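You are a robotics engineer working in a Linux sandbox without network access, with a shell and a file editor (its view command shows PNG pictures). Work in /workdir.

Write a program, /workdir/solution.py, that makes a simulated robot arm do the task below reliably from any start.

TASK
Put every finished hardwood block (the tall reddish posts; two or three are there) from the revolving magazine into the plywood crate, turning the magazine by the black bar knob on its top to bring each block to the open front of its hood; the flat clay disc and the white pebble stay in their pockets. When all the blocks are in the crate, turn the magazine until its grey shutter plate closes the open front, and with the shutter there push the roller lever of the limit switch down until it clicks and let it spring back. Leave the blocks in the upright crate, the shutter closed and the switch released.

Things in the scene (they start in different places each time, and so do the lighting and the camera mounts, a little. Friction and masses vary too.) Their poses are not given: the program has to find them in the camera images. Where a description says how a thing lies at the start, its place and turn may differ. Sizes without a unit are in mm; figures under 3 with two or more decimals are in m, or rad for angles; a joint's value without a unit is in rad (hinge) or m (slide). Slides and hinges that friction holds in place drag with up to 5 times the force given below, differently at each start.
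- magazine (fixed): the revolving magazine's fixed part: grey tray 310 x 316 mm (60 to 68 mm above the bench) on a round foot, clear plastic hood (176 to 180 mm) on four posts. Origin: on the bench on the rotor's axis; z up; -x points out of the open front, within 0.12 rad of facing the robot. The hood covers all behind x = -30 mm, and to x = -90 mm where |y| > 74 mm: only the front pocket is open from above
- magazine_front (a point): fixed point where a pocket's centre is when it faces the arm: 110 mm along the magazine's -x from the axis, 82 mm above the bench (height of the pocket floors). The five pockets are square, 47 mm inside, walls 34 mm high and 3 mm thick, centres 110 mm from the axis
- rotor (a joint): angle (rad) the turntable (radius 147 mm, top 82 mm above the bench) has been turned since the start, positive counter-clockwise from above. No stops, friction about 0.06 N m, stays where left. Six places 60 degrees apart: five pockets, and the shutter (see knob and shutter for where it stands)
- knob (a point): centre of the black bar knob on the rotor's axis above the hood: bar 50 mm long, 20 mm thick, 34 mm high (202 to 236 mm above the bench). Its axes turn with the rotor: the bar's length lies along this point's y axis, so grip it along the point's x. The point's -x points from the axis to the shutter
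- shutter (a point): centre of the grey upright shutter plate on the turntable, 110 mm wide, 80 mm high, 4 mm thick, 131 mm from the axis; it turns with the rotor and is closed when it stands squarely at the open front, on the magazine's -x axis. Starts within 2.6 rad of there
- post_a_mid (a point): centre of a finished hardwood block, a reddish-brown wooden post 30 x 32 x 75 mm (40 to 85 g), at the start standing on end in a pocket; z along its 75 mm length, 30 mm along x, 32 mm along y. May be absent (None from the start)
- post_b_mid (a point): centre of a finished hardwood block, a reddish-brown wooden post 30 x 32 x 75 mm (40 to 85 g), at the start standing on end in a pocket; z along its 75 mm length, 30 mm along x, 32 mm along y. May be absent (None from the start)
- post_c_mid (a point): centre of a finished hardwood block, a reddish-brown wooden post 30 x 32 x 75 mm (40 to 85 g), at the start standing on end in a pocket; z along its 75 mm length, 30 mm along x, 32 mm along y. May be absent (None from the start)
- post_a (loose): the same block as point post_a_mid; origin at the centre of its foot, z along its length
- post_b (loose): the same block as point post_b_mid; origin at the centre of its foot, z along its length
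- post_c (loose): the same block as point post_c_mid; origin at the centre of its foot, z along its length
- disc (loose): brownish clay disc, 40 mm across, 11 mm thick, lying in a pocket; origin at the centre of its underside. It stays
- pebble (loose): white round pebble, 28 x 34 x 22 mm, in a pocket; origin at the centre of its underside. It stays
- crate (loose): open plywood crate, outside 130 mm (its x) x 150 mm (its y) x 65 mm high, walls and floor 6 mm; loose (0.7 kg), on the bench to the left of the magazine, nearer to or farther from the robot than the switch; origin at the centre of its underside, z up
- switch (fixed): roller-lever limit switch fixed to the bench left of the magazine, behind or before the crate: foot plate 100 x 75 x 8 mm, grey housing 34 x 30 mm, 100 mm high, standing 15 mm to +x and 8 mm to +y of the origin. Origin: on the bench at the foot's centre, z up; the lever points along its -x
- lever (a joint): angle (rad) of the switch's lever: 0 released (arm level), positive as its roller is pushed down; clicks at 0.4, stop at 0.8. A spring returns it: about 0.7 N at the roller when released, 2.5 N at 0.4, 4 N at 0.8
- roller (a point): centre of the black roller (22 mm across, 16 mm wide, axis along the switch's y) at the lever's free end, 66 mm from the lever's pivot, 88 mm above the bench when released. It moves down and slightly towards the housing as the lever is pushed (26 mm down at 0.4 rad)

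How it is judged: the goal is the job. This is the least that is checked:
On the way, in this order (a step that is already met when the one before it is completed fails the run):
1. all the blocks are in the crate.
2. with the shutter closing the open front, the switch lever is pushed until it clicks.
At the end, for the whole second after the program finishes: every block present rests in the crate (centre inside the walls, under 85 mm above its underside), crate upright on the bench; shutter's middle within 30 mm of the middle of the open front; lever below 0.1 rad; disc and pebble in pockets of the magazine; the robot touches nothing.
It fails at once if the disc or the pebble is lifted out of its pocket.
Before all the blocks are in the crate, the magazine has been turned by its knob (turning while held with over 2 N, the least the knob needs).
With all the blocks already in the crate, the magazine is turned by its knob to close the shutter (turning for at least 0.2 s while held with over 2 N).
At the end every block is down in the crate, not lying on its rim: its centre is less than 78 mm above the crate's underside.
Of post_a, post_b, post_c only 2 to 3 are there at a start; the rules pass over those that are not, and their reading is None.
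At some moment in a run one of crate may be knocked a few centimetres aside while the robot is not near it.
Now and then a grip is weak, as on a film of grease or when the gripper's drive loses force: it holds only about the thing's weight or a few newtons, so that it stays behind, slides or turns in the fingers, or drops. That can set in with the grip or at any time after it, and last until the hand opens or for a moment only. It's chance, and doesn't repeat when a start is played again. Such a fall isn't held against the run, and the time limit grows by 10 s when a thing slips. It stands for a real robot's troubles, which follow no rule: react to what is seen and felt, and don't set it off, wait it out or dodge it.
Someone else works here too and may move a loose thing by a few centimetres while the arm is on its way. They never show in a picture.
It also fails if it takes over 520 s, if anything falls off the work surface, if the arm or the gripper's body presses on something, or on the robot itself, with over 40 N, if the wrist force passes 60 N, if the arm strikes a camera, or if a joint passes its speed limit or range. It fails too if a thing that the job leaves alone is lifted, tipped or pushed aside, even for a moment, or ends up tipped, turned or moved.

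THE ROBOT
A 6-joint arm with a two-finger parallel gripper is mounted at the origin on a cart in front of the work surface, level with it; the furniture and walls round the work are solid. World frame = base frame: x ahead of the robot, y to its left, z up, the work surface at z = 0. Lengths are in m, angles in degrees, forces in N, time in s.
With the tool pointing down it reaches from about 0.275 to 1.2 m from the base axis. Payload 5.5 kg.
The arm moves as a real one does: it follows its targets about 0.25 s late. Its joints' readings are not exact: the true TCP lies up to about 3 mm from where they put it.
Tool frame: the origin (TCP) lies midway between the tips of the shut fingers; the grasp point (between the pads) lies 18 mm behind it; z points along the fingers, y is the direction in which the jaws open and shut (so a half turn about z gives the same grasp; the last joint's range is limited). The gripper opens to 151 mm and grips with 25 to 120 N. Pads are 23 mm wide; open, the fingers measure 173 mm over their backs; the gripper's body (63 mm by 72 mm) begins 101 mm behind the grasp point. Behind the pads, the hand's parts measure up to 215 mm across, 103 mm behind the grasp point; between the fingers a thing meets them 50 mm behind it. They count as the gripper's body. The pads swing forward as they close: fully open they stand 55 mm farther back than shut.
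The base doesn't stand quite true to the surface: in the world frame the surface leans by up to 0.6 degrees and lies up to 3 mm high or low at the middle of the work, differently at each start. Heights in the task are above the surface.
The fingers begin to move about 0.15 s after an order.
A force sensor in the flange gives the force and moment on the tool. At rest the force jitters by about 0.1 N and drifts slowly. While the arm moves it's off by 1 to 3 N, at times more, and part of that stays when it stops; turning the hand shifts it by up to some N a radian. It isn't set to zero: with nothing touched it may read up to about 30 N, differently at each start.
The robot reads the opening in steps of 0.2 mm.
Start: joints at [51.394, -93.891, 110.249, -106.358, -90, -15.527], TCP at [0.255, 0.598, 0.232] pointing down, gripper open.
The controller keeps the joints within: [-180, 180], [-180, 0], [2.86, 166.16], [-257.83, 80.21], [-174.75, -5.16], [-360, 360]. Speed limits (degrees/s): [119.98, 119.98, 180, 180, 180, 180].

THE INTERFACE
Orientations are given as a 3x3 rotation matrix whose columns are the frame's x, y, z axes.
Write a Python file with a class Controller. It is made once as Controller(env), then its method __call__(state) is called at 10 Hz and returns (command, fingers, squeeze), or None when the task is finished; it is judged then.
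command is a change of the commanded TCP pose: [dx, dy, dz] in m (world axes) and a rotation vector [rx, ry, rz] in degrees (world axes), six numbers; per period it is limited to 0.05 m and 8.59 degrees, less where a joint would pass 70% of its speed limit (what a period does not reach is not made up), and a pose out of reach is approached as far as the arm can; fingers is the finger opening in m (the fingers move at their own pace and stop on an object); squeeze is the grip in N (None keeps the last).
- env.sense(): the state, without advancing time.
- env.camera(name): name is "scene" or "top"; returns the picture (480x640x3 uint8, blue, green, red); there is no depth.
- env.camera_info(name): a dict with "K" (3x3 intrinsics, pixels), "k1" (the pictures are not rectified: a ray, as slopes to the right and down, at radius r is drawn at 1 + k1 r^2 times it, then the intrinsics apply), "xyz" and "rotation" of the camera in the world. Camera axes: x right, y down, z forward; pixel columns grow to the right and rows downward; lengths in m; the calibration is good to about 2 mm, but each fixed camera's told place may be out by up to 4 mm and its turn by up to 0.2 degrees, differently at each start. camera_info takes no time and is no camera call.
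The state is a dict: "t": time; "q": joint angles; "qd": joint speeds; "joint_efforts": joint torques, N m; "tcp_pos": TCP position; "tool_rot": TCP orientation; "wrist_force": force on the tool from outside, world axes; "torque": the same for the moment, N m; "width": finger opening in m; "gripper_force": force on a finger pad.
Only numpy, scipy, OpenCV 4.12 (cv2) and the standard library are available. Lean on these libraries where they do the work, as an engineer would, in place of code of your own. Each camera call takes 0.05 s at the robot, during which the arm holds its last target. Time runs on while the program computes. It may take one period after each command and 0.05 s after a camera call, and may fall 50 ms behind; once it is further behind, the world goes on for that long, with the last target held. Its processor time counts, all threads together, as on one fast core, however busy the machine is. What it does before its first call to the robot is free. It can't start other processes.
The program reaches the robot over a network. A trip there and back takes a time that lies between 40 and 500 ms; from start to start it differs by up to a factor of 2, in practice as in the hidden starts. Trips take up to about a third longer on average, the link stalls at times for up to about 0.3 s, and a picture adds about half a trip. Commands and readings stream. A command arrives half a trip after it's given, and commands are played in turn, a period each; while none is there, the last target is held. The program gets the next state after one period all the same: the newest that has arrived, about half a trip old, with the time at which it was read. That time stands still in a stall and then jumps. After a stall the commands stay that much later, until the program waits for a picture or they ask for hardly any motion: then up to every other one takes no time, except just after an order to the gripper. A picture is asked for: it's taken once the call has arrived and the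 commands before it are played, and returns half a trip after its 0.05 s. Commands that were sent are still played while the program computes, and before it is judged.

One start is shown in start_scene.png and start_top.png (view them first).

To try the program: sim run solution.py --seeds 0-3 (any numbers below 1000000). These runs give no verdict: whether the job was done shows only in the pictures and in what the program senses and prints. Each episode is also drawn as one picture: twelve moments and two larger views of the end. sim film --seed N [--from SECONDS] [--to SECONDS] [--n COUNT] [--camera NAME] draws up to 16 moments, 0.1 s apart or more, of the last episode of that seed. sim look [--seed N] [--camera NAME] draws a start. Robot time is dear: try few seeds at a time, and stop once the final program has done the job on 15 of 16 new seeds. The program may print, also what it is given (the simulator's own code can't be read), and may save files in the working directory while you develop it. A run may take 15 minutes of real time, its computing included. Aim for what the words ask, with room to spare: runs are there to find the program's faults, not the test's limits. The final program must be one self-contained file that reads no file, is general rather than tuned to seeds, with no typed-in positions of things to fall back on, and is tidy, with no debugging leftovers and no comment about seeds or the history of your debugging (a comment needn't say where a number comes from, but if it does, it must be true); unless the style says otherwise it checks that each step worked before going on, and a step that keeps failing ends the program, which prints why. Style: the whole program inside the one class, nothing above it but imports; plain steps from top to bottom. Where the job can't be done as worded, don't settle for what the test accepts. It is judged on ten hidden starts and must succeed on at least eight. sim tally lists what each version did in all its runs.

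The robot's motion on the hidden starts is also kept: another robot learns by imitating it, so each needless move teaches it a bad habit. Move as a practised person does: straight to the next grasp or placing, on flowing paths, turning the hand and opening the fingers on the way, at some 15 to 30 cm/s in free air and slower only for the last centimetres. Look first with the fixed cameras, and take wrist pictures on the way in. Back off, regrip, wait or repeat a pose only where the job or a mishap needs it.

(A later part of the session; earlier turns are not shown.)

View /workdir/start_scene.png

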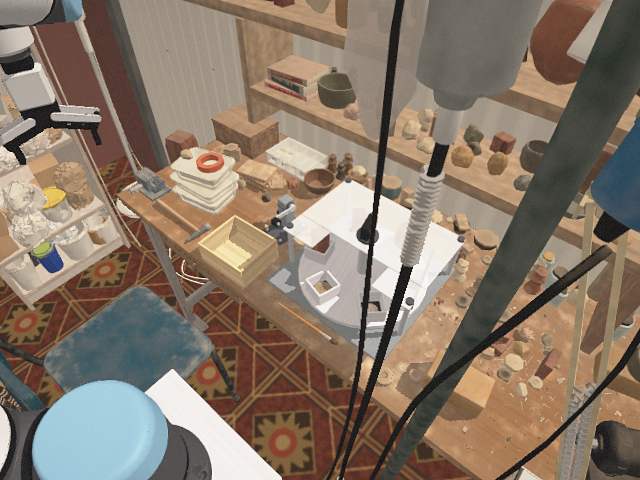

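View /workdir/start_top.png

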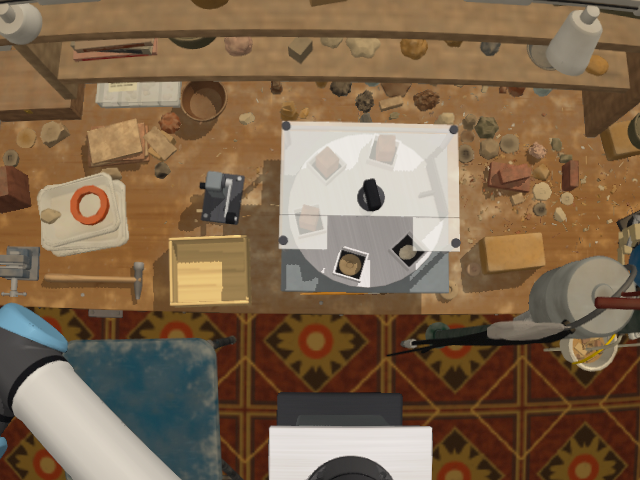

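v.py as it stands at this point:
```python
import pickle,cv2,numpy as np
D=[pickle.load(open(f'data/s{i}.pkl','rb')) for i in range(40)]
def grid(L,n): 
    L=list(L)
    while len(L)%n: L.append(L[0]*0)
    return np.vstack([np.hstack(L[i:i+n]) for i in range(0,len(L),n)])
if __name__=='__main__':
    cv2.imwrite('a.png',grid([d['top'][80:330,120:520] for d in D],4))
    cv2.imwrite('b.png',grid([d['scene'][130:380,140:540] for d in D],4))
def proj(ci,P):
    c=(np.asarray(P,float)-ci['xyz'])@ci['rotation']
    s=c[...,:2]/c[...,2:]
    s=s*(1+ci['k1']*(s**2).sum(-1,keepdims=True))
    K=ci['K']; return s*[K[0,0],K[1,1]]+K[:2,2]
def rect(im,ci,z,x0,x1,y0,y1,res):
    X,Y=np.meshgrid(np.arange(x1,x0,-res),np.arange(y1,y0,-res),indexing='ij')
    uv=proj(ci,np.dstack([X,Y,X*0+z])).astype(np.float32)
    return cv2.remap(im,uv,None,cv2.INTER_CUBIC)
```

```bash
cd /workdir; cat > solution.py <<'E'
from itertools import permutations, product
from types import SimpleNamespace

import cv2
import numpy as np
from scipy.optimize import least_squares
from scipy.spatial.transform import Rotation


class Controller:
    """Empties the revolving magazine into the crate, closes its shutter and presses the switch.

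    Lengths are in m, angles in rad. A thing's pose is (x, y, yaw) as the top camera sees it.
    The hand points down; its pose is (x, y, z, yaw), with the jaws opening across the yaw.
    The steps are generators that yield one command a period.
    """

    TRAVEL = 0.265                              # fingertip height that clears the knob and the hood
    BLOCK = np.array([0.0155, 0.0155, 0.0375])  # half sizes
    SLOTS = [(0.03, 0.024), (-0.03, 0.024), (0.0, -0.026)]  # places for the blocks in the crate
    SQUEEZE = 25
    TRIES = 7

    def __init__(self, env):
        self.env = env
        self.steps = self.job()

    def __call__(self, state):
        self.state = state
        try:
            return next(self.steps, None)
        except RuntimeError as why:
            print("Stopped:", why)
            return None

    # ------------------------------------------------------------------ the job

    def job(self):
        self.pose, self.fingers = self.hand(), self.state["width"]
        self.first_look()
        for _ in range(self.TRIES):
            trouble = yield from self.empty_magazine()
            trouble = trouble or (yield from self.close_shutter())
            trouble = trouble or (yield from self.press_switch())
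            if not trouble:
                print("Done: blocks in the crate, shutter closed, switch pressed and released.")
                return
            print("Looking again:", trouble)
            yield from self.step_aside()
            self.survey(self.look("top"))
        raise RuntimeError(f"too many tries failed; in the last, {trouble}")

    def first_look(self):
        """Find the fixed things, bring the two cameras into agreement, then find the rest."""
        self.scene_shift = np.zeros(3)
        top, scene = self.look("top"), self.look("scene")
        self.first = {"top": top.image, "scene": scene.image}
        self.magazine = self.find_magazine(top)
        other, _ = self.search(self.cap_score(scene), self.magazine, (0.015, 0.015, 0), (0.003, 0.003, 1))
        self.scene_shift[:2] = (self.magazine - other)[:2]
        # The rotor's axis in the arm's own coordinates; holding the knob refines it.
        self.axis = 0.55 * self.magazine[:2] + 0.45 * other[:2]
        self.axis_cov = np.eye(2) * 0.0025 ** 2
        self.switch = self.find_switch(top)
        self.total = None
        self.survey(top)

    def survey(self, top):
        """Find the crate, the rotor's angle and the blocks that are still to be moved."""
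        self.crate = self.find_crate(top)
        self.rotor = self.find_rotor(top)
        red = self.redness(self.unveil(top))
        self.blocks = self.find_pocket_blocks(top, red)
        if self.total is None:
            self.total = len(self.blocks)
            if self.total not in (2, 3):
                raise RuntimeError(f"I see {self.total} blocks in the magazine, not two or three")
        else:
            self.blocks += self.find_fallen_blocks(top, red)[:self.total - len(self.blocks)]
        self.stowed = self.find_stowed(top)

    def empty_magazine(self):
        while self.blocks:
            block = self.next_block()
            turn = self.wrap(self.front_angle(block) - self.rotor)
            if block.on_rotor and (abs(turn) > 0.15 if block.in_pocket else self.plan_grasp(block) is None):
                trouble = (yield from self.grip_knob(turn)) or (yield from self.turn_knob(turn))
                if trouble:
                    return trouble
            trouble = (yield from self.pick(block)) or (yield from self.stow(block))
            if trouble:
                return trouble
            self.blocks = [other for other in self.blocks if other is not block]

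    def close_shutter(self):
        turn = self.wrap(self.magazine[2] - self.rotor)
        if abs(turn) < 0.06:
            return None
        trouble = yield from self.grip_knob(turn)
        if trouble:
            return trouble
        self.look_into_crate()
        if self.stowed.sum() * 0.002 ** 2 < 0.0008 * self.total:
            return "a block is missing from the crate"
        return (yield from self.turn_knob(turn))

    def press_switch(self):
        """Push the roller along its arc with shut fingers, halfway from the click to the stop."""
        yaw = self.nearest_yaw(self.switch[2], np.pi / 2)
        lever = np.linspace(0, 0.58, 4)
        along = -0.05 + 0.066 * (1 - np.cos(lever)) - 0.011 * lever
        tips = self.place(self.switch, np.c_[along, np.full(4, -0.034), 0.099 - 0.066 * np.sin(lever)])
        arc = [self.aim(tip, yaw) for tip in tips]
        above = arc[0] + [0, 0, 0.02, 0]
        yield from self.travel(above, fingers=0)
        if self.pocket_score(self.look("top"))(self.magazine[None])[0] > 0.85:
            return "a pocket stands at the front, not the shutter"
        yield from self.move(*arc, speed=0.07)
        yield from self.arrive()
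        pressed = yield from self.feel()
        yield from self.move(arc[0], above + [0, 0, 0.02, 0], speed=0.12)
        yield from self.arrive()
        if pressed - (yield from self.feel()) < 1.5:
            return "the lever's spring was not felt"

    def step_aside(self):
        """After a mishap: let go, rise, and swing to the left until the cameras see the work."""
        if 0.01 < self.state["width"] and self.fingers == 0:
            self.fingers = self.state["width"] + 0.014
            yield from self.hold(4)
        left = max(self.crate[1], self.switch[1]) + 0.1
        aside = [self.magazine[0] - 0.3, left, self.TRAVEL, self.pose[3]]
        yield from self.move(self.over(self.pose), aside)
        yield from self.hold(3)

    # ------------------------------------------------------------------ the knob

    def grip_knob(self, turn):
        yaw = self.nearest_yaw(self.rotor + np.pi / 2, np.pi, then=turn)
        yield from self.travel(np.r_[self.axis, 0.206, yaw], fingers=0.06)
        yield from self.hold(1)
        # The knob does not give, so the fingers creep over the stretch where its place is in doubt.
        doubt = self.axis_doubt(yaw + np.pi / 2)
        for self.fingers in np.arange(0.021 + 3.5 * doubt, 0.02, -0.0005):
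            yield from self.follow_knob(0)
        self.fingers = 0
        for _ in range(25):
            yield from self.follow_knob(0)
            if self.holds_knob():
                return None
        return "the knob is not held squarely"

    def turn_knob(self, turn):
        """Turn, gently while the axis is in doubt, and let go. A knob that lags forces the jaws open."""
        goal, rate = self.pose[3] + turn, 0
        for _ in range(200):
            left = goal - self.pose[3]
            rate = min(rate + 0.3, 1.25, np.sqrt(5 * abs(left)), 0.0007 / self.axis_doubt(self.pose[3]))
            yield from self.follow_knob(np.clip(left, -0.1 * rate, 0.1 * rate))
            if not 0.015 < self.state["width"] < 0.03:
                break
            if abs(goal - self.hand()[3]) < 0.1 and self.state["width"] < 0.0215:
                self.rotor_turned(turn)
                self.fingers = 0.052
                yield from self.step(np.r_[self.pose[:3], goal])
                yield from self.hold(2)
                return None
        return "the knob slipped"

    def follow_knob(self, turn):
        """One period on the knob. The hand is drawn to it along the jaws; a Kalman filter takes that in."""
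        hand = self.hand()
        bar, jaws = self.heading(hand[3]), self.heading(hand[3] + np.pi / 2)
        slide = 0
        if self.holds_knob():
            gain = self.axis_cov @ jaws / (jaws @ self.axis_cov @ jaws + 0.0003 ** 2)
            self.axis = self.axis + gain * (jaws @ (hand[:2] - self.axis))
            self.axis_cov = self.axis_cov - np.outer(gain, jaws @ self.axis_cov) + np.eye(2) * 0.00005 ** 2
            slide = bar @ (hand[:2] - self.axis)
        elif self.state["gripper_force"] > 0.5 and self.state["width"] < 0.035:
            self.axis = self.axis + jaws * (jaws @ (hand[:2] - self.axis))
        yaw = self.pose[3] + turn
        yield from self.step(np.r_[self.axis + slide * self.heading(yaw), self.pose[2], yaw])

    def holds_knob(self):
        return 0.017 < self.state["width"] < 0.0205 and self.state["gripper_force"] > 2

    def axis_doubt(self, direction):
        return np.sqrt(self.heading(direction) @ self.axis_cov @ self.heading(direction))

    def rotor_turned(self, turn):
        self.rotor += turn
        spin, pivot = Rotation.from_euler("z", turn), np.r_[self.magazine[:2], 0]
        for block in self.blocks:
            if block.on_rotor:
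                block.centre, block.axes = pivot + spin.apply(block.centre - pivot), spin.apply(block.axes)

    def front_angle(self, block):
        """The rotor's yaw at which the block stands at the open front."""
        x, y = self.local(self.magazine, block.centre)
        return self.rotor - np.arctan2(-y, -x)

    def next_block(self):
        """A fallen block first, else the order that takes the least turning, closing included."""
        def turning(order):
            angles = [self.rotor, *map(self.front_angle, order), self.magazine[2]]
            turns = np.abs(self.wrap(np.diff(angles)))
            return order[0].in_pocket, turns.sum() + 3 * (turns[0] > 0.15)
        return min(permutations(self.blocks), key=turning)[0]

    # ------------------------------------------------------------------ the blocks

    def pick(self, block):
        self.grasp = grasp = self.plan_grasp(block)
        if grasp is None:
            raise RuntimeError("a block lies where the fingers cannot reach it")
        yield from self.travel(self.aim(grasp.tip, grasp.yaw), fingers=grasp.opening)
        yield from self.hold(1)
        if self.axis_doubt(grasp.yaw + np.pi / 2) > 0.002:
            for self.fingers in grasp.width + np.arange(0.012, 0, -0.002):
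                yield from self.hold(1)
        self.fingers = 0
        yield from self.hold(3)
        self.look_into_crate()
        yield from self.wait(lambda: self.state["gripper_force"] > 10 or self.state["width"] < 0.02, 10)
        if self.state["width"] < 0.025:
            return "the fingers missed the block"

    def stow(self, block):
        def lost():
            return self.state["width"] < 0.025

        drop = self.plan_release(block)
        hang = self.grasp.tip[2] - block.centre[2] + np.abs(block.axes[:, 2]).sum()
        yield from self.travel(np.r_[drop[:2], 0.125 + hang, drop[3]], unless=lost)
        if lost():
            return "the block slipped out of the fingers"
        yield from self.hold(1)
        scene = self.look("scene")
        yield from self.move(drop, unless=lost)
        yield from self.wait(lambda: lost() or self.hand()[2] < drop[2] + 0.03, 15)
        if lost():
            return "the block slipped out of the fingers"
        self.fingers = self.state["width"] + 0.01
        yield from self.hold(3)

    def plan_grasp(self, block):
        """The grasp from above with the most room and the least turning, or None if nothing fits."""
        lengths = np.linalg.norm(block.axes, axis=1)
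        level = np.argsort(np.abs(block.axes[:, 2]) / lengths)
        steep = block.axes[level[2]]
        top = block.centre[2] + steep @ steep / abs(steep[2])
        ground, options = self.height_map(), []
        for margin, spare in ((0.006, 0.021), (0.002, 0.014)):
            heights = self.widen(ground, margin)
            for (across, along), shift in product((level[:2], level[1::-1]), (0, -0.45, 0.45, -0.9, 0.9)):
                if abs(block.axes[across, 2]) > 0.5 * lengths[across] and across != level[0] or shift and along != 2:
                    continue
                yaw = self.nearest_yaw(np.arctan2(*block.axes[across, 1::-1]) + np.pi / 2, np.pi)
                x, y, z = np.r_[block.centre[:2], top] + shift * block.axes[along]
                width = 2 * lengths[across]
                tip = max(z - 0.034, self.lowest(heights, [(x, y, yaw)], self.hand_shape(width + spare))[0])
                if z - tip > 0.012:
                    cost = tip - z - margin + 0.01 * abs(shift) + 0.3 * width + 0.001 * abs(yaw - self.pose[3])
                    options.append(SimpleNamespace(cost=cost, tip=(x, y, tip), yaw=yaw, width=width,
                                                   opening=width + spare))
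        return min(options, key=lambda option: option.cost, default=None)

    def plan_release(self, block):
        """The hand's pose that sets the held block on the crate's floor with room all round."""
        grasp = self.grasp
        points = block.centre + np.array(list(product(np.linspace(-1, 1, 4), repeat=3))) @ block.axes
        flat = self.local(np.r_[grasp.tip[:2], grasp.yaw], points)
        (x0, y0), (x1, y1) = flat.min(0), flat.max(0)
        underside = points[:, 2].min() - grasp.tip[2] - 0.002
        outline = self.frame((x0 + x1) / 2, (y0 + y1) / 2, underside, (x1 - x0) / 2, (y1 - y0) / 2, n=8)
        shape = np.vstack([outline, self.hand_shape(self.state["width"] + 0.01)])
        spots = np.mgrid[-0.042:0.043:0.006, -0.048:0.049:0.006, 0:2].reshape(3, -1).T
        poses = np.c_[self.place(self.crate, spots)[:, :2], self.crate[2] + spots[:, 2] * np.pi / 2]
        slot = self.SLOTS[self.total - len(self.blocks)]
        detour = 0.05 * np.linalg.norm(spots[:, :2] - slot, axis=1) + 0.001 * spots[:, 2]
        ground, options = self.height_map(), []
        for margin in (0.01, 0.006, 0.002):
            z = self.lowest(self.widen(ground, margin), poses, shape)
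            cost = 0.3 * z + detour - margin
            options.append((cost.min(), *poses[cost.argmin()], z[cost.argmin()]))
        _, x, y, yaw, z = min(options)
        return self.aim((x, y, z), self.nearest_yaw(yaw, 2 * np.pi if abs(x0 + x1) > 0.01 else np.pi))

    def height_map(self):
        """The height of what is known to stand on the bench, on the bench grid."""
        grid = self.bench(0)

        def box(pose, x, y, half_x, half_y):
            p = self.local(pose, grid)
            return (np.abs(p[..., 0] - x) < half_x) & (np.abs(p[..., 1] - y) < half_y)

        radius = np.linalg.norm(self.local(self.magazine, grid), axis=-1)
        parts = [(box(self.crate, 0, 0, 0.065, 0.075), 0.065), (box(self.crate, 0, 0, 0.059, 0.069), 0.006),
                 (self.stowed, 0.081),
                 (box(self.switch, 0, 0, 0.05, 0.0375), 0.008), (box(self.switch, 0.015, 0.005, 0.02, 0.03), 0.105),
                 (box(self.switch, -0.02, -0.03, 0.042, 0.013), 0.1),
                 (box(self.magazine, -0.01, 0, 0.16, 0.158), 0.068), (radius < 0.147, 0.082),
                 *((box(self.pocket(k), -0.11, 0, 0.0265, 0.0265), 0.116) for k in range(1, 6)),
                 (box(self.pocket(0), -0.131, 0, 0.003, 0.055) | box(self.pocket(0), -0.118, 0, 0.013, 0.004), 0.162),
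                 (self.hood_depth(grid) > 0, 0.184), (radius < 0.027, 0.236)]
        heights = np.zeros(grid.shape[:2], np.float32)
        for where, height in parts:
            heights[where] = height
        return heights

    @staticmethod
    def widen(heights, margin):
        size = 2 * round(margin / 0.002) + 1
        return cv2.dilate(heights, cv2.getStructuringElement(cv2.MORPH_ELLIPSE, (size, size)))

    @staticmethod
    def hand_shape(opening):
        """Points 6 mm under the fingertips, knuckles and body, relative to the TCP."""
        half = opening / 2
        rows = [(0.012, half + 0.003, 0), (0.012, half + 0.011, 0), (0.02, half + 0.012, 0.038),
                (0.02, half + 0.022, 0.038), (0.021, half + 0.033, 0.055), (0.032, 0.012, 0.119),
                (0.032, 0.04, 0.119)]
        return np.array([(t * x, side * y, z - 0.006) for x, y, z in rows for side in (-1, 1)
                         for t in (-1, -0.33, 0.33, 1)])

    def lowest(self, heights, poses, shape):
        """How low the TCP can go at each pose before the shape meets the height map."""
        cells = ((self.place(poses, shape)[..., 1::-1] - [-0.3, 0.28]) / 0.002).astype(np.float32)
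        return (cv2.remap(heights, cells, None, cv2.INTER_NEAREST) - shape[:, 2]).max(1)

    # ------------------------------------------------------------------ motion

    def hand(self):
        """The hand's measured pose; the base and wrist joints tell the whole turns of its yaw."""
        rough = np.radians(self.state["q"][0] - self.state["q"][5])
        yaw = np.arctan2(*self.state["tool_rot"][1::-1, 0])
        return np.r_[self.state["tcp_pos"], rough + self.wrap(yaw - rough)]

    def aim(self, point, yaw):
        """The hand's pose for a point seen by the camera, corrected by the offset felt at the knob."""
        return np.r_[point[:2] + self.axis - self.magazine[:2], point[2], yaw]

    def nearest_yaw(self, yaw, period, then=0):
        """The equivalent yaw nearest to the hand's that leaves the wrist room to turn on by `then`."""
        options = yaw + period * np.arange(-12, 13)
        options = options[(np.abs(options) < 5.3) & (np.abs(options + then) < 5.3)]
        return options[np.abs(options - self.pose[3]).argmin()]

    def over(self, pose):
        return np.r_[pose[:2], self.TRAVEL, pose[3]]

    def travel(self, goal, **options):
        """Up, across and down in one sweep."""
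        clear = np.linalg.norm(self.pose[:2] - self.axis) > 0.4 and self.pose[2] > 0.2
        rise = [] if clear else [self.over(self.pose)]
        yield from self.move(*rise, self.over(goal), goal, **options)

    def move(self, *goals, speed=0.29, fingers=None, unless=None):
        """Sweep through the goals with rounded corners, setting the fingers halfway."""
        corners = np.array([self.pose, *goals])
        path, t = [self.pose], np.linspace(0, 1, 20)[:, None]
        for a, b, c in zip(corners, corners[1:], corners[2:]):
            p, q = (b + (end - b) * min(0.5, 0.08 / (np.linalg.norm((end - b)[:3]) + 1e-9)) for end in (a, c))
            path += [*np.linspace(path[-1], p, 30), *((1 - t) ** 2 * p + 2 * t * (1 - t) * b + t ** 2 * q)]
        path = np.array([*path, *np.linspace(path[-1], corners[-1], 30)])
        legs = np.diff(path, axis=0)
        legs = np.maximum(np.linalg.norm(legs[:, :3], axis=1), 0.22 * np.abs(legs[:, 3])) + 1e-9
        gone = np.r_[0, np.cumsum(legs)]
        pace = np.minimum(speed, np.sqrt(np.minimum(1.4 * gone, 0.7 * (gone[-1] - gone))))
        times = np.r_[0, np.cumsum(2 * legs / (pace[1:] + pace[:-1]))]
        for now in np.linspace(0, times[-1], int(10 * times[-1]) + 2)[1:]:
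            if unless and unless():
                return
            if fingers is not None and now > 0.4 * times[-1]:
                self.fingers = fingers
            yield from self.step(np.array([np.interp(now, times, column) for column in path.T]))

    def step(self, pose):
        change, self.pose = pose - self.pose, pose
        yield [*change[:3], 0, 0, np.degrees(change[3])], float(self.fingers), self.SQUEEZE

    def hold(self, periods):
        for _ in range(periods):
            yield from self.step(self.pose)

    def wait(self, done, periods):
        for _ in range(periods):
            yield from self.hold(1)
            if done():
                return True
        return False

    def arrive(self):
        if not (yield from self.wait(lambda: np.linalg.norm((self.hand() - self.pose)[:3]) < 0.004, 30)):
            raise RuntimeError("the arm does not reach its target")

    def feel(self):
        """The upward force on the hand, averaged over a moment."""
        total = 0
        for _ in range(2):
            yield from self.hold(1)
            total += self.state["wrist_force"][2]
        return total / 2

    # ------------------------------------------------------------------ finding things

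    def find_magazine(self, top):
        """Start from the black knob amid the pale hood, then fit the caps of the hood's posts."""
        grid = self.bench(0.2)
        pale = self.sample(top, top.image, grid).min(2)
        x, y, _ = grid.reshape(-1, 3)[(cv2.blur(pale, (91, 91)) - cv2.blur(pale, (17, 17))).argmax()]
        pose, fit = self.search(self.cap_score(top), (x, y, 0), (0.016, 0.016, 0.3), (0.004, 0.004, 0.02))
        if fit < 0.25:
            raise RuntimeError("I cannot find the magazine")
        return pose

    def cap_score(self, cam):
        caps = list(product((0.13, -0.075), (-0.15, 0.15)))
        hood, cap = (np.vstack([self.ring(x, y, 0.182, r) for x, y in caps]) for r in (0.0095, 0.005))
        return self.contrast(cam, cam.image[..., 2], hood, cap, 60)

    def find_rotor(self, top):
        """The knob's bar gives the yaw but for a half turn; the five pockets' rims settle it."""
        pixels = self.patch(top, np.r_[self.magazine[:2], 0.22], 22)
        grey = self.at(top.image, pixels).mean(1)
        black = np.percentile(grey, 8)
        dark = np.clip((black - grey) / (np.median(grey) - black), -0.2, 0)
        bar, _ = self.search(lambda p: self.likeness(self.upright(top, pixels, p, 0.01, 0.025, 0.202, 0.234), dark),
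                             self.magazine, (0, 0, np.pi / 2), (1, 1, 0.1))
        rim = self.pocket_score(top)
        fits = [self.search(lambda p: sum(rim(p + [0, 0, k * np.pi / 3]) for k in range(1, 6)) / 5,
                            bar + [0, 0, half], (0.001, 0.001, 0.14), (0.001, 0.001, 0.02)) for half in (0, np.pi)]
        pose, fit = max(fits, key=lambda found: found[1])
        if fit < 0.45:
            raise RuntimeError("I cannot make out the magazine's pockets")
        return pose[2]

    def pocket_score(self, top):
        rim, inside = (self.frame(-0.11, 0, 0.116, 0.025, 0.025, grow) for grow in (0, -0.004))
        return self.contrast(top, top.image[..., 0], rim, inside, 3)

    def pocket(self, k):
        """The frame on the rotor's axis whose -x points at place k; place 0 is the shutter."""
        return np.r_[self.magazine[:2], self.rotor + k * np.pi / 3]

    def off_pocket(self, k, points):
        return np.abs(self.local(self.pocket(k), points) - [-0.11, 0]).max(-1)

    def hood_depth(self, points):
        """How far inside the hood's outline the points are."""
        p = self.local(self.magazine, points)
        x, y = p[..., 0], np.abs(p[..., 1])
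        return np.minimum.reduce([np.maximum(x + 0.03, np.minimum(x + 0.09, y - 0.074)), 0.138 - x, 0.158 - y])

    def unveil(self, top):
        """The picture without the hood's haze, which shows pure over the pockets' black floors."""
        pixels = self.patch(top, np.r_[self.magazine[:2], 0.15], 115)
        colour, on_hood = self.at(top.image, pixels), self.unproject(top, pixels, 0.178)
        depth = self.hood_depth(on_hood)
        seam = (depth > 0) & (np.abs(self.local(self.magazine, on_hood)[:, 0] + 0.03) < 0.003)
        edge = seam | (np.abs(depth) < 0.003)
        under = (depth > 0) & ~edge
        seen, on_rims = colour[under], self.unproject(top, pixels[under], 0.116)
        hazes, weights = [], []
        for k in range(1, 6):
            off = self.off_pocket(k, on_rims)
            inside = seen[(off < 0.0235) & (seen[:, 1] > 0.72 * np.median(seen[:, 1]))]
            if len(inside) > 450:
                hazes.append(inside[np.argsort(inside.sum(1))[10:60]].mean(0))
                weights.append((off + 0.01) ** -4)
        haze = (weights / np.sum(weights, 0)).T @ hazes
        colour[under] = np.where(seen[:, 1:2] < haze[:, 1:2] - 10, seen, 5 * (seen - haze))
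        colour[edge & (colour[:, 0] > 0.7 * colour[:, 2])] = np.nan
        image = top.image.copy()
        image[pixels[:, 1], pixels[:, 0]] = colour
        return image

    @staticmethod
    def redness(image):
        """1 for the blocks' reddish brown; 0 for greys, plywood and clay."""
        blue, green, red = np.moveaxis(image, -1, 0)
        return np.clip(np.minimum(red - 1.9 * green + 0.9 * blue, red - 1.1 * green - 4) / 12, 0, 1)

    def find_pocket_blocks(self, top, red):
        blocks = []
        for k in range(1, 6):
            middle = self.place(self.pocket(k), (-0.11, 0, 0.135))[0]
            pixels = self.patch(top, middle, 20)
            x, y = self.local(self.magazine, self.unproject(top, pixels, 0.068)).T
            pixels = pixels[(x < 0.135) & (np.abs(y) < 0.155) & np.isfinite(self.at(red, pixels))]
            seen, mouth = self.at(red, pixels), self.off_pocket(k, self.unproject(top, pixels, 0.116)) < 0.0235

            def shown(poses):
                head, whole = (self.upright(top, pixels, poses, *self.BLOCK[:2], z, 0.157) for z in (0.116, 0.082))
                return np.maximum(head, whole * mouth)

            pose, fit = self.search(lambda p: self.likeness(shown(p), seen), (*middle[:2], 0),
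                                    (0.003, 0.003, np.pi / 4), (0.003, 0.003, np.pi / 16))
            if fit > 0.7 and np.average(seen, weights=shown(pose[None])[0]) > 0.55:
                axes = Rotation.from_euler("z", pose[2]).apply(np.diag(self.BLOCK))
                blocks.append(SimpleNamespace(centre=np.r_[pose[:2], 0.1195], axes=axes, in_pocket=True, on_rotor=True))
        return blocks

    def find_fallen_blocks(self, top, red):
        return []

    def find_crate(self, top):
        """Vote for the crate's rim, a thin yellow rectangle, and refine the best candidates."""
        grid = self.bench(0.065)[::2, ::2]
        yellow = self.sample(top, top.image, self.bench(0.065)) @ np.float32([-0.6, 1, 0])
        ridge = np.minimum(cv2.morphologyEx(yellow, cv2.MORPH_TOPHAT, np.ones((7, 7))), 25)[::2, ::2]
        candidates = []
        for yaw in np.arange(-np.pi / 2, np.pi / 2, 0.07):
            rim = self.place((0, 0, yaw), self.frame(0, 0, 0, 0.062, 0.072, n=30))
            i, j, _ = np.round(rim / 0.004 + 25).astype(int).T
            kernel = np.zeros((51, 51), np.float32)
            kernel[i, j] = 1
            votes = cv2.filter2D(ridge, -1, kernel / kernel.sum(), borderType=cv2.BORDER_CONSTANT)
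            candidates.append((votes.max(), *grid.reshape(-1, 3)[votes.argmax(), :2], yaw))
        score = self.crate_score(top)
        fits = [self.search(score, c[1:], (0.004, 0.004, 0.03), (0.002, 0.002, 0.03)) for c in sorted(candidates)[-8:]]
        pose, fit = max(fits, key=lambda found: found[1])
        if fit < 0.3:
            raise RuntimeError("I cannot find the crate")
        return pose

    def crate_score(self, cam, visible=slice(None)):
        rim, inside, outside = (self.frame(0, 0, 0.065, 0.062, 0.072, grow, 10)[visible]
                                for grow in (0, -0.0055, 0.0055))
        return self.contrast(cam, cam.image[..., 1], np.vstack([rim, rim]), np.vstack([inside, outside]), 25)

    def find_stowed(self, top):
        """The cells of the bench grid that blocks in the crate take up."""
        red = self.redness(top.image)
        inside = (np.abs(self.local(self.crate, self.bench(0))) < [0.059, 0.069]).all(-1)
        low, high = (self.sample(top, red, self.bench(z)) > 0.6 for z in (0.008, 0.036))
        return cv2.morphologyEx((inside & low & high).astype(np.uint8), cv2.MORPH_OPEN, np.ones((5, 5))) > 0

    def look_into_crate(self):
        top = self.look("top")
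        self.crate = self.find_crate(top)
        self.stowed = self.find_stowed(top)

    def find_switch(self, top):
        """Find the grey foot plate on the wood left of the magazine and fit its outline."""
        grid = self.bench(0.02)
        grey = (top.image[..., 0] + 5) / (top.image[..., 2] + 5)
        grey /= np.median(self.sample(top, grey, self.place(self.magazine[None], self.ring(0.04, 0, 0.18, 0.06))))
        plate = (self.sample(top, grey, grid) > 0.75).astype(np.float32)
        beside = self.local(self.magazine, grid)
        votes = cv2.blur(plate, (37, 47)) - cv2.blur(plate, (67, 77))
        votes *= (beside[..., 1] > 0.17) & (np.abs(beside[..., 0]) < 0.2)
        x, y, _ = grid.reshape(-1, 3)[votes.argmax()]
        inside, outside = (self.frame(0, 0, 0.008, 0.05, 0.0375, grow, 10) for grow in (-0.003, 0.003))
        pose, fit = self.search(self.contrast(top, grey, inside, outside, 0.2), (x, y, 0),
                                (0.02, 0.02, 0.7), (0.004, 0.004, 0.07))
        if fit < 0.4:
            raise RuntimeError("I cannot find the switch")
        return pose

    # ------------------------------------------------------------------ cameras and model fitting

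    def look(self, name):
        cam = SimpleNamespace(image=self.env.camera(name).astype(np.float32), **self.env.camera_info(name))
        if name == "scene":
            cam.xyz = cam.xyz + self.scene_shift
        return cam

    @staticmethod
    def project(cam, points):
        p = (points - np.float32(cam.xyz)) @ np.float32(cam.rotation)
        u, v = p[..., 0] / p[..., 2], p[..., 1] / p[..., 2]
        bend, k = 1 + cam.k1 * (u * u + v * v), np.float32(cam.K)
        return np.stack([k[0, 0] * u * bend + k[0, 2], k[1, 1] * v * bend + k[1, 2]], -1).astype(np.float32)

    @staticmethod
    def unproject(cam, pixels, z):
        """Where the pixels' rays meet the height z."""
        slopes = cv2.undistortPoints(np.array(pixels, float).reshape(-1, 1, 2), cam.K, np.r_[cam.k1, 0, 0, 0])[:, 0]
        rays = np.c_[slopes, np.ones(len(slopes))] @ cam.rotation.T
        return cam.xyz + rays * (z - cam.xyz[2]) / rays[:, 2:]

    def sample(self, cam, image, points):
        return cv2.remap(image, self.project(cam, points), None, cv2.INTER_LINEAR)

    def patch(self, cam, point, half):
        """The pixels of a square round a point."""
        u, v = np.clip(self.project(cam, point).round().astype(int), half, [639 - half, 479 - half])
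        return np.mgrid[u - half:u + half + 1, v - half:v + half + 1].reshape(2, -1).T

    @staticmethod
    def at(image, pixels):
        return image[pixels[:, 1], pixels[:, 0]]

    def contrast(self, cam, image, bright, dark, soft):
        """A score for poses: by how much each of a model's bright points outshines its dark partner."""
        image = np.ascontiguousarray(image)

        def score(poses):
            gap = self.sample(cam, image, self.place(poses, bright)) - self.sample(cam, image, self.place(poses, dark))
            return (gap / (np.abs(gap) + soft)).mean(-1)
        return score

    def silhouette(self, cam, pixels, centres, axes):
        """How much of each pixel each box covers; a box is its centre and its three half axes."""
        middle = self.project(cam, centres)
        edges = (self.project(cam, centres[:, None] + axes) - self.project(cam, centres[:, None] - axes)) / 2
        normals = edges[..., ::-1] * np.float32([1, -1]) / (np.linalg.norm(edges, axis=-1, keepdims=True) + 1e-6)
        reach = np.abs(normals @ edges.transpose(0, 2, 1)).sum(-1, keepdims=True)
        outside = np.abs(normals @ np.float32(pixels.T) - normals @ middle[..., None]) - reach
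        return np.clip(0.5 - 0.7 * outside.max(1), 0, 1)

    def upright(self, cam, pixels, poses, half_x, half_y, bottom, top):
        """The silhouettes of an upright box at the poses."""
        z = (bottom + top) / 2
        points = self.place(poses, [(0, 0, z), (half_x, 0, z), (0, half_y, z), (0, 0, top)])
        return self.silhouette(cam, pixels, points[:, 0], points[:, 1:] - points[:, :1])

    @staticmethod
    def likeness(models, seen):
        models, seen = models - models.mean(-1, keepdims=True), seen - seen.mean()
        return models @ seen / (np.linalg.norm(models, axis=-1) * np.linalg.norm(seen) + 1e-9)

    @staticmethod
    def search(score, start, span, step):
        """Coarse-to-fine grid search over three parameters: the best ones and their score."""
        best, span, step = (np.array(values, float) for values in (start, span, step))
        for _ in range(4):
            offsets = [np.arange(-round(a / b), round(a / b) + 1) * b for a, b in zip(span, step)]
            trials = best + np.stack(np.meshgrid(*offsets), -1).reshape(-1, 3)
            scores = score(trials)
            best, span, step = trials[scores.argmax()], np.minimum(span, step), step / 2
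        return best, scores.max()

    # ------------------------------------------------------------------ geometry

    @staticmethod
    def bench(z):
        """A 2 mm grid over the work area at height z."""
        x, y = np.mgrid[0.28:0.8:0.002, -0.3:0.5:0.002].astype(np.float32)
        return np.dstack([x, y, np.full_like(x, z)])

    @staticmethod
    def place(poses, points):
        """A thing's points in the world, for one pose or many."""
        poses = np.asarray(poses, np.float32)[..., None, :]
        x, y, z = np.asarray(points, np.float32).reshape(-1, 3).T
        cos, sin = np.cos(poses[..., 2]), np.sin(poses[..., 2])
        return np.stack(np.broadcast_arrays(poses[..., 0] + cos * x - sin * y, poses[..., 1] + sin * x + cos * y, z), -1)

    @staticmethod
    def local(pose, points):
        """The x and y of world points in a thing's frame."""
        cos, sin = np.cos(pose[2]), np.sin(pose[2])
        return (points[..., :2] - pose[:2]) @ np.array([[cos, -sin], [sin, cos]])

    @staticmethod
    def ring(x, y, z, radius):
        angles = np.arange(12) * np.pi / 6
        return np.c_[x + radius * np.cos(angles), y + radius * np.sin(angles), np.full(12, z)]

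    @staticmethod
    def frame(x, y, z, half_x, half_y, grow=0, n=6):
        """n points on each side of a rectangle, moved outwards by `grow`."""
        t, out_x, out_y = np.linspace(-0.85, 0.85, n), np.full(n, half_x + grow), np.full(n, half_y + grow)
        return np.c_[x + np.r_[t * half_x, t * half_x, out_x, -out_x],
                     y + np.r_[out_y, -out_y, t * half_y, t * half_y], np.full(4 * n, z)]

    @staticmethod
    def heading(angle):
        return np.array([np.cos(angle), np.sin(angle)])

    @staticmethod
    def wrap(angle):
        return (angle + np.pi) % (2 * np.pi) - np.pi
E
cat > devtail.py <<'E'

import pickle, time, traceback
Base=Controller
class Controller(Base):
    def __init__(s,env):
        Base.__init__(s,env); s.log=[]; s.shots=[]
    def where(s):
        g=s.steps; n=[]
        while g is not None and hasattr(g,'gi_code'): n.append(g.gi_code.co_name); g=g.gi_yieldfrom
        return '/'.join(n[1:-1])
    def look(s,name):
        c=Base.look(s,name)
        import copy
        keep={k:copy.deepcopy(v) for k,v in s.__dict__.items() if k not in('env','steps','log','shots','first')}
        s.shots.append(dict(name=name,i=len(s.log),cam=dict(c.__dict__,image=c.image.astype(np.uint8)),vars=keep,by=traceback.extract_stack()[-2].name)); return c
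    def tweak(s,r): return r
    def __call__(s,st):
        t=time.process_time()
        try: r=Base.__call__(s,st)
        except Exception: traceback.print_exc(); print(traceback.format_exc()); r=None
        s.log.append(dict(tag=s.where(),st=st,pose=s.pose.copy(),f=s.fingers,axis=np.copy(getattr(s,'axis',0)),hand=s.hand(),cpu=time.process_time()-t))
        if r is None:
            k='%.6f'%s.env.camera_info('top')['xyz'][0]; print('KEY',k)
            pickle.dump((s.log,s.shots),open('data/r_%s.pkl'%k,'wb'))
            return None
        return s.tweak(r)
E
cat > run.sh <<'E'
cat solution.py devtail.py $2 > dev.py; sim run dev.py --seeds $1 > o.txt; grep -v KEY o.txt
awk '/^seed/{s=$2; sub(":","",s)} /KEY/{print "mv data/r_"$2".pkl data/r"s".pkl"}' o.txt | sh
E
cat > t4.py <<'E'
from v import *
from solution import *
import time
class Env:
    def __init__(s,d): s.d=d
    def camera(s,n): return s.d[n]
    def camera_info(s,n): return s.d[n+'_i']
class C(Controller):
    def search(s,*a):
        r=Controller.search(*a); s.f.append(r[1]); return r
np.set_printoptions(precision=2,suppress=True,linewidth=200)
av=np.average; L=[]
for i,d in enumerate(D):
    s=C(Env(d)); s.f=[]; t=time.process_time(); A=[]
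    np.average=lambda *a,**k:(A.append(av(*a,**k)),A[-1])[1]
    s.first_look(); print(i,s.total,np.array(s.f),np.array(A),'%.2f'%(time.process_time()-t))
    top=s.look('top'); un=np.clip(np.nan_to_num(s.unveil(top))*1.4,0,255).astype(np.uint8)
    for b in s.blocks:
        u,v=s.project(top,b.centre+[0,0,.01]).astype(int); im=cv2.resize(un[v-20:v+20,u-20:u+20],None,fx=3,fy=3,interpolation=cv2.INTER_CUBIC)
        for q in s.project(top,b.centre+np.array([[x,y,1] for x in(-1,1) for y in(-1,1)])@b.axes): cv2.circle(im,tuple(np.round((q-[u-20,v-20])*3+1).astype(int)),2,(0,255,0),-1)
        L.append(im)
cv2.imwrite('a.png',grid(L,13))
E
OMP_NUM_THREADS=1 OPENBLAS_NUM_THREADS=1 python3 t4.py
```

View /workdir/a.png

```text
0 2 [ 0.53  0.39  0.64  0.15  0.21  0.58  0.36  0.23  0.36  0.58  0.58  0.89  0.76  0.67  0.88  0.92 -0.    0.38  0.  ] [0.71 0.82] 0.22
1 2 [0.5  0.43 0.71 0.29 0.45 0.54 0.66 0.5  0.67 0.5  0.67 0.93 0.76 0.64 0.99 0.46 0.29 0.97 0.41] [0.94 0.94] 0.21
2 2 [0.56 0.47 0.68 0.24 0.23 0.24 0.4  0.4  0.73 0.73 0.73 0.85 0.67 0.86 0.19 0.08 0.91 0.87 0.55] [0.78 0.66] 0.19
3 3 [0.56 0.48 0.68 0.14 0.09 0.14 0.16 0.39 0.53 0.39 0.53 0.92 0.68 0.74 0.97 0.   0.5  0.96 0.98] [0.91 0.9  0.97] 0.19
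4 2 [0.48 0.38 0.69 0.31 0.15 0.49 0.4  0.4  0.69 0.69 0.69 0.96 0.77 0.9  0.99 0.   0.25 0.98 0.15] [0.95 0.92] 0.18
5 3 [0.49 0.43 0.67 0.22 0.69 0.22 0.32 0.7  0.45 0.71 0.71 0.87 0.7  0.87 0.35 0.08 0.97 0.97 0.97] [0.9  0.92 0.91] 0.19
6 2 [0.45 0.42 0.67 0.14 0.15 0.1  0.13 0.36 0.51 0.51 0.36 0.92 0.87 0.73 0.1  0.98 0.25 0.97 0.28] [0.92 0.91] 0.18
7 3 [0.51 0.39 0.69 0.15 0.39 0.39 0.58 0.58 0.4  0.41 0.58 0.87 0.7  0.85 0.   0.93 0.94 0.07 0.98] [0.8  0.85 0.9 ] 0.18
8 2 [0.55 0.52 0.61 0.17 0.26 0.18 0.44 0.33 0.44 0.68 0.68 0.88 0.85 0.76 0.   0.88 0.21 0.35 0.97] [0.69 0.91] 0.18
9 2 [0.53 0.52 0.69 0.18 0.11 0.41 0.13 0.41 0.64 0.64 0.63 0.84 0.69 0.85 0.24 0.99 0.95 0.   0.35] [0.95 0.86] 0.18
10 3 [0.43 0.35 0.62 0.39 0.08 0.41 0.41 0.7  0.73 0.74 0.74 0.9  0.71 0.87 0.19 0.98 0.98 0.12 0.98] [0.96 0.96 0.94] 0.18
11 2 [0.55 0.41 0.64 0.59 0.16 0.38 0.12 0.38 0.65 0.65 0.65 0.93 0.73 0.82 0.94 0.   0.28 0.28 0.93] [0.82 0.83] 0.18
12 2 [0.51 0.34 0.68 0.43 0.17 0.19 0.59 0.44 0.44 0.59 0.59 0.92 0.77 0.92 0.98 0.   0.97 0.06 0.32] [0.93 0.93] 0.19
13 3 [0.45 0.48 0.66 0.15 0.56 0.53 0.37 0.37 0.57 0.57 0.37 0.88 0.63 0.81 0.14 0.91 0.89 0.92 0.22] [0.81 0.7  0.8 ] 0.19
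14 2 [0.5  0.47 0.66 0.14 0.44 0.45 0.13 0.45 0.76 0.76 0.76 0.86 0.83 0.68 0.18 0.86 0.47 0.97 0.06] [0.7  0.93] 0.20
15 2 [0.46 0.36 0.59 0.19 0.29 0.49 0.27 0.47 0.29 0.5  0.5  0.85 0.83 0.71 0.87 0.05 0.95 0.1  0.28] [0.77 0.86] 0.20
16 2 [0.5  0.38 0.61 0.1  0.13 0.62 0.42 0.42 0.42 0.64 0.64 0.9  0.7  0.86 0.95 0.37 0.96 0.   0.  ] [0.87 0.86] 0.20
17 2 [0.45 0.36 0.63 0.16 0.36 0.44 0.61 0.61 0.44 0.44 0.61 0.86 0.79 0.68 0.22 0.   0.29 0.95 0.9 ] [0.86 0.8 ] 0.20
18 2 [0.56 0.42 0.67 0.35 0.24 0.2  0.2  0.37 0.63 0.63 0.63 0.92 0.77 0.72 0.97 0.93 0.43 0.54 0.  ] [0.9  0.83] 0.20
19 2 [0.5  0.36 0.62 0.16 0.13 0.43 0.59 0.43 0.43 0.61 0.61 0.91 0.76 0.68 0.38 0.31 0.95 0.95 0.22] [0.86 0.85] 0.20
20 2 [0.4  0.48 0.66 0.12 0.32 0.32 0.45 0.32 0.5  0.5  0.5  0.92 0.64 0.84 0.97 0.75 0.   0.85 0.77] [0.95 0.51 0.7  0.53] 0.20
21 2 [0.45 0.49 0.66 0.51 0.49 0.5  0.49 0.49 0.74 0.74 0.74 0.87 0.72 0.85 0.13 0.   0.41 0.97 0.95] [0.9  0.87] 0.20
22 3 [0.54 0.41 0.68 0.46 0.49 0.11 0.46 0.75 0.46 0.75 0.75 0.91 0.71 0.85 0.46 0.95 0.96 0.   0.97] [0.84 0.85 0.92] 0.20
23 2 [0.52 0.43 0.69 0.33 0.5  0.41 0.42 0.42 0.66 0.66 0.66 0.93 0.82 0.72 0.   0.   0.33 0.97 0.89] [0.92 0.76] 0.20
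24 3 [0.48 0.45 0.66 0.56 0.22 0.43 0.62 0.43 0.43 0.63 0.63 0.9  0.71 0.83 0.36 0.87 0.95 0.09 0.96] [0.76 0.8  0.87] 0.20
25 3 [0.57 0.37 0.63 0.18 0.29 0.33 0.61 0.36 0.64 0.65 0.65 0.94 0.85 0.68 0.97 0.98 0.15 0.94 0.09] [0.91 0.96 0.82] 0.20
26 2 [0.45 0.27 0.67 0.15 0.39 0.39 0.68 0.39 0.68 0.7  0.7  0.94 0.78 0.86 0.09 0.   0.97 0.92 0.3 ] [0.9  0.81] 0.20
27 3 [0.48 0.49 0.68 0.24 0.5  0.69 0.55 0.69 0.5  0.5  0.69 0.91 0.85 0.78 0.96 0.97 0.27 0.12 0.97] [0.92 0.9  0.92] 0.20
28 3 [0.52 0.47 0.67 0.18 0.19 0.21 0.34 0.34 0.73 0.73 0.73 0.83 0.65 0.8  0.33 0.96 0.97 0.   0.97] [0.86 0.91 0.89] 0.21
29 2 [0.54 0.38 0.68 0.19 0.42 0.19 0.64 0.42 0.42 0.69 0.69 0.93 0.85 0.75 0.   0.98 0.25 0.97 0.1 ] [0.92 0.93] 0.19
30 2 [0.5  0.57 0.65 0.23 0.11 0.4  0.5  0.4  0.4  0.51 0.51 0.83 0.75 0.83 0.18 0.   0.96 0.86 0.16] [0.88 0.7 ] 0.19
31 3 [0.39 0.34 0.67 0.17 0.44 0.68 0.39 0.49 0.49 0.68 0.68 0.57 0.8  0.72 0.96 0.96 0.81 0.09 0.12] [0.86 0.87 0.56] 0.19
32 3 [0.47 0.49 0.68 0.09 0.52 0.41 0.26 0.44 0.64 0.64 0.64 0.94 0.86 0.78 0.26 0.95 0.95 0.95 0.  ] [0.84 0.85 0.83] 0.19
33 3 [0.47 0.35 0.67 0.17 0.43 0.43 0.66 0.65 0.43 0.68 0.68 0.92 0.84 0.74 0.09 0.23 0.97 0.95 0.98] [0.9  0.85 0.92] 0.19
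34 2 [0.44 0.37 0.63 0.21 0.39 0.51 0.45 0.45 0.71 0.71 0.71 0.91 0.82 0.71 0.9  0.06 0.12 0.93 0.19] [0.8  0.83] 0.18
35 2 [0.49 0.43 0.58 0.13 0.39 0.66 0.39 0.64 0.39 0.67 0.67 0.91 0.66 0.82 0.97 0.38 0.17 0.   0.89] [0.89 0.77] 0.18
36 3 [0.48 0.46 0.64 0.47 0.13 0.47 0.58 0.57 0.49 0.49 0.58 0.94 0.79 0.69 0.95 0.94 0.98 0.15 0.17] [0.87 0.84 0.92] 0.18
37 2 [0.54 0.4  0.65 0.17 0.17 0.42 0.63 0.42 0.42 0.64 0.64 0.93 0.71 0.87 0.2  0.   0.07 0.95 0.93] [0.85 0.81] 0.18
38 3 [0.46 0.48 0.64 0.11 0.32 0.16 0.57 0.44 0.57 0.44 0.57 0.93 0.77 0.67 0.92 0.14 0.98 0.91 0.47] [0.83 0.91 0.74] 0.19
39 2 [0.57 0.48 0.64 0.1  0.2  0.38 0.42 0.42 0.65 0.65 0.65 0.93 0.92 0.79 0.97 0.97 0.4  0.05 0.36] [0.93 0.95] 0.19
```

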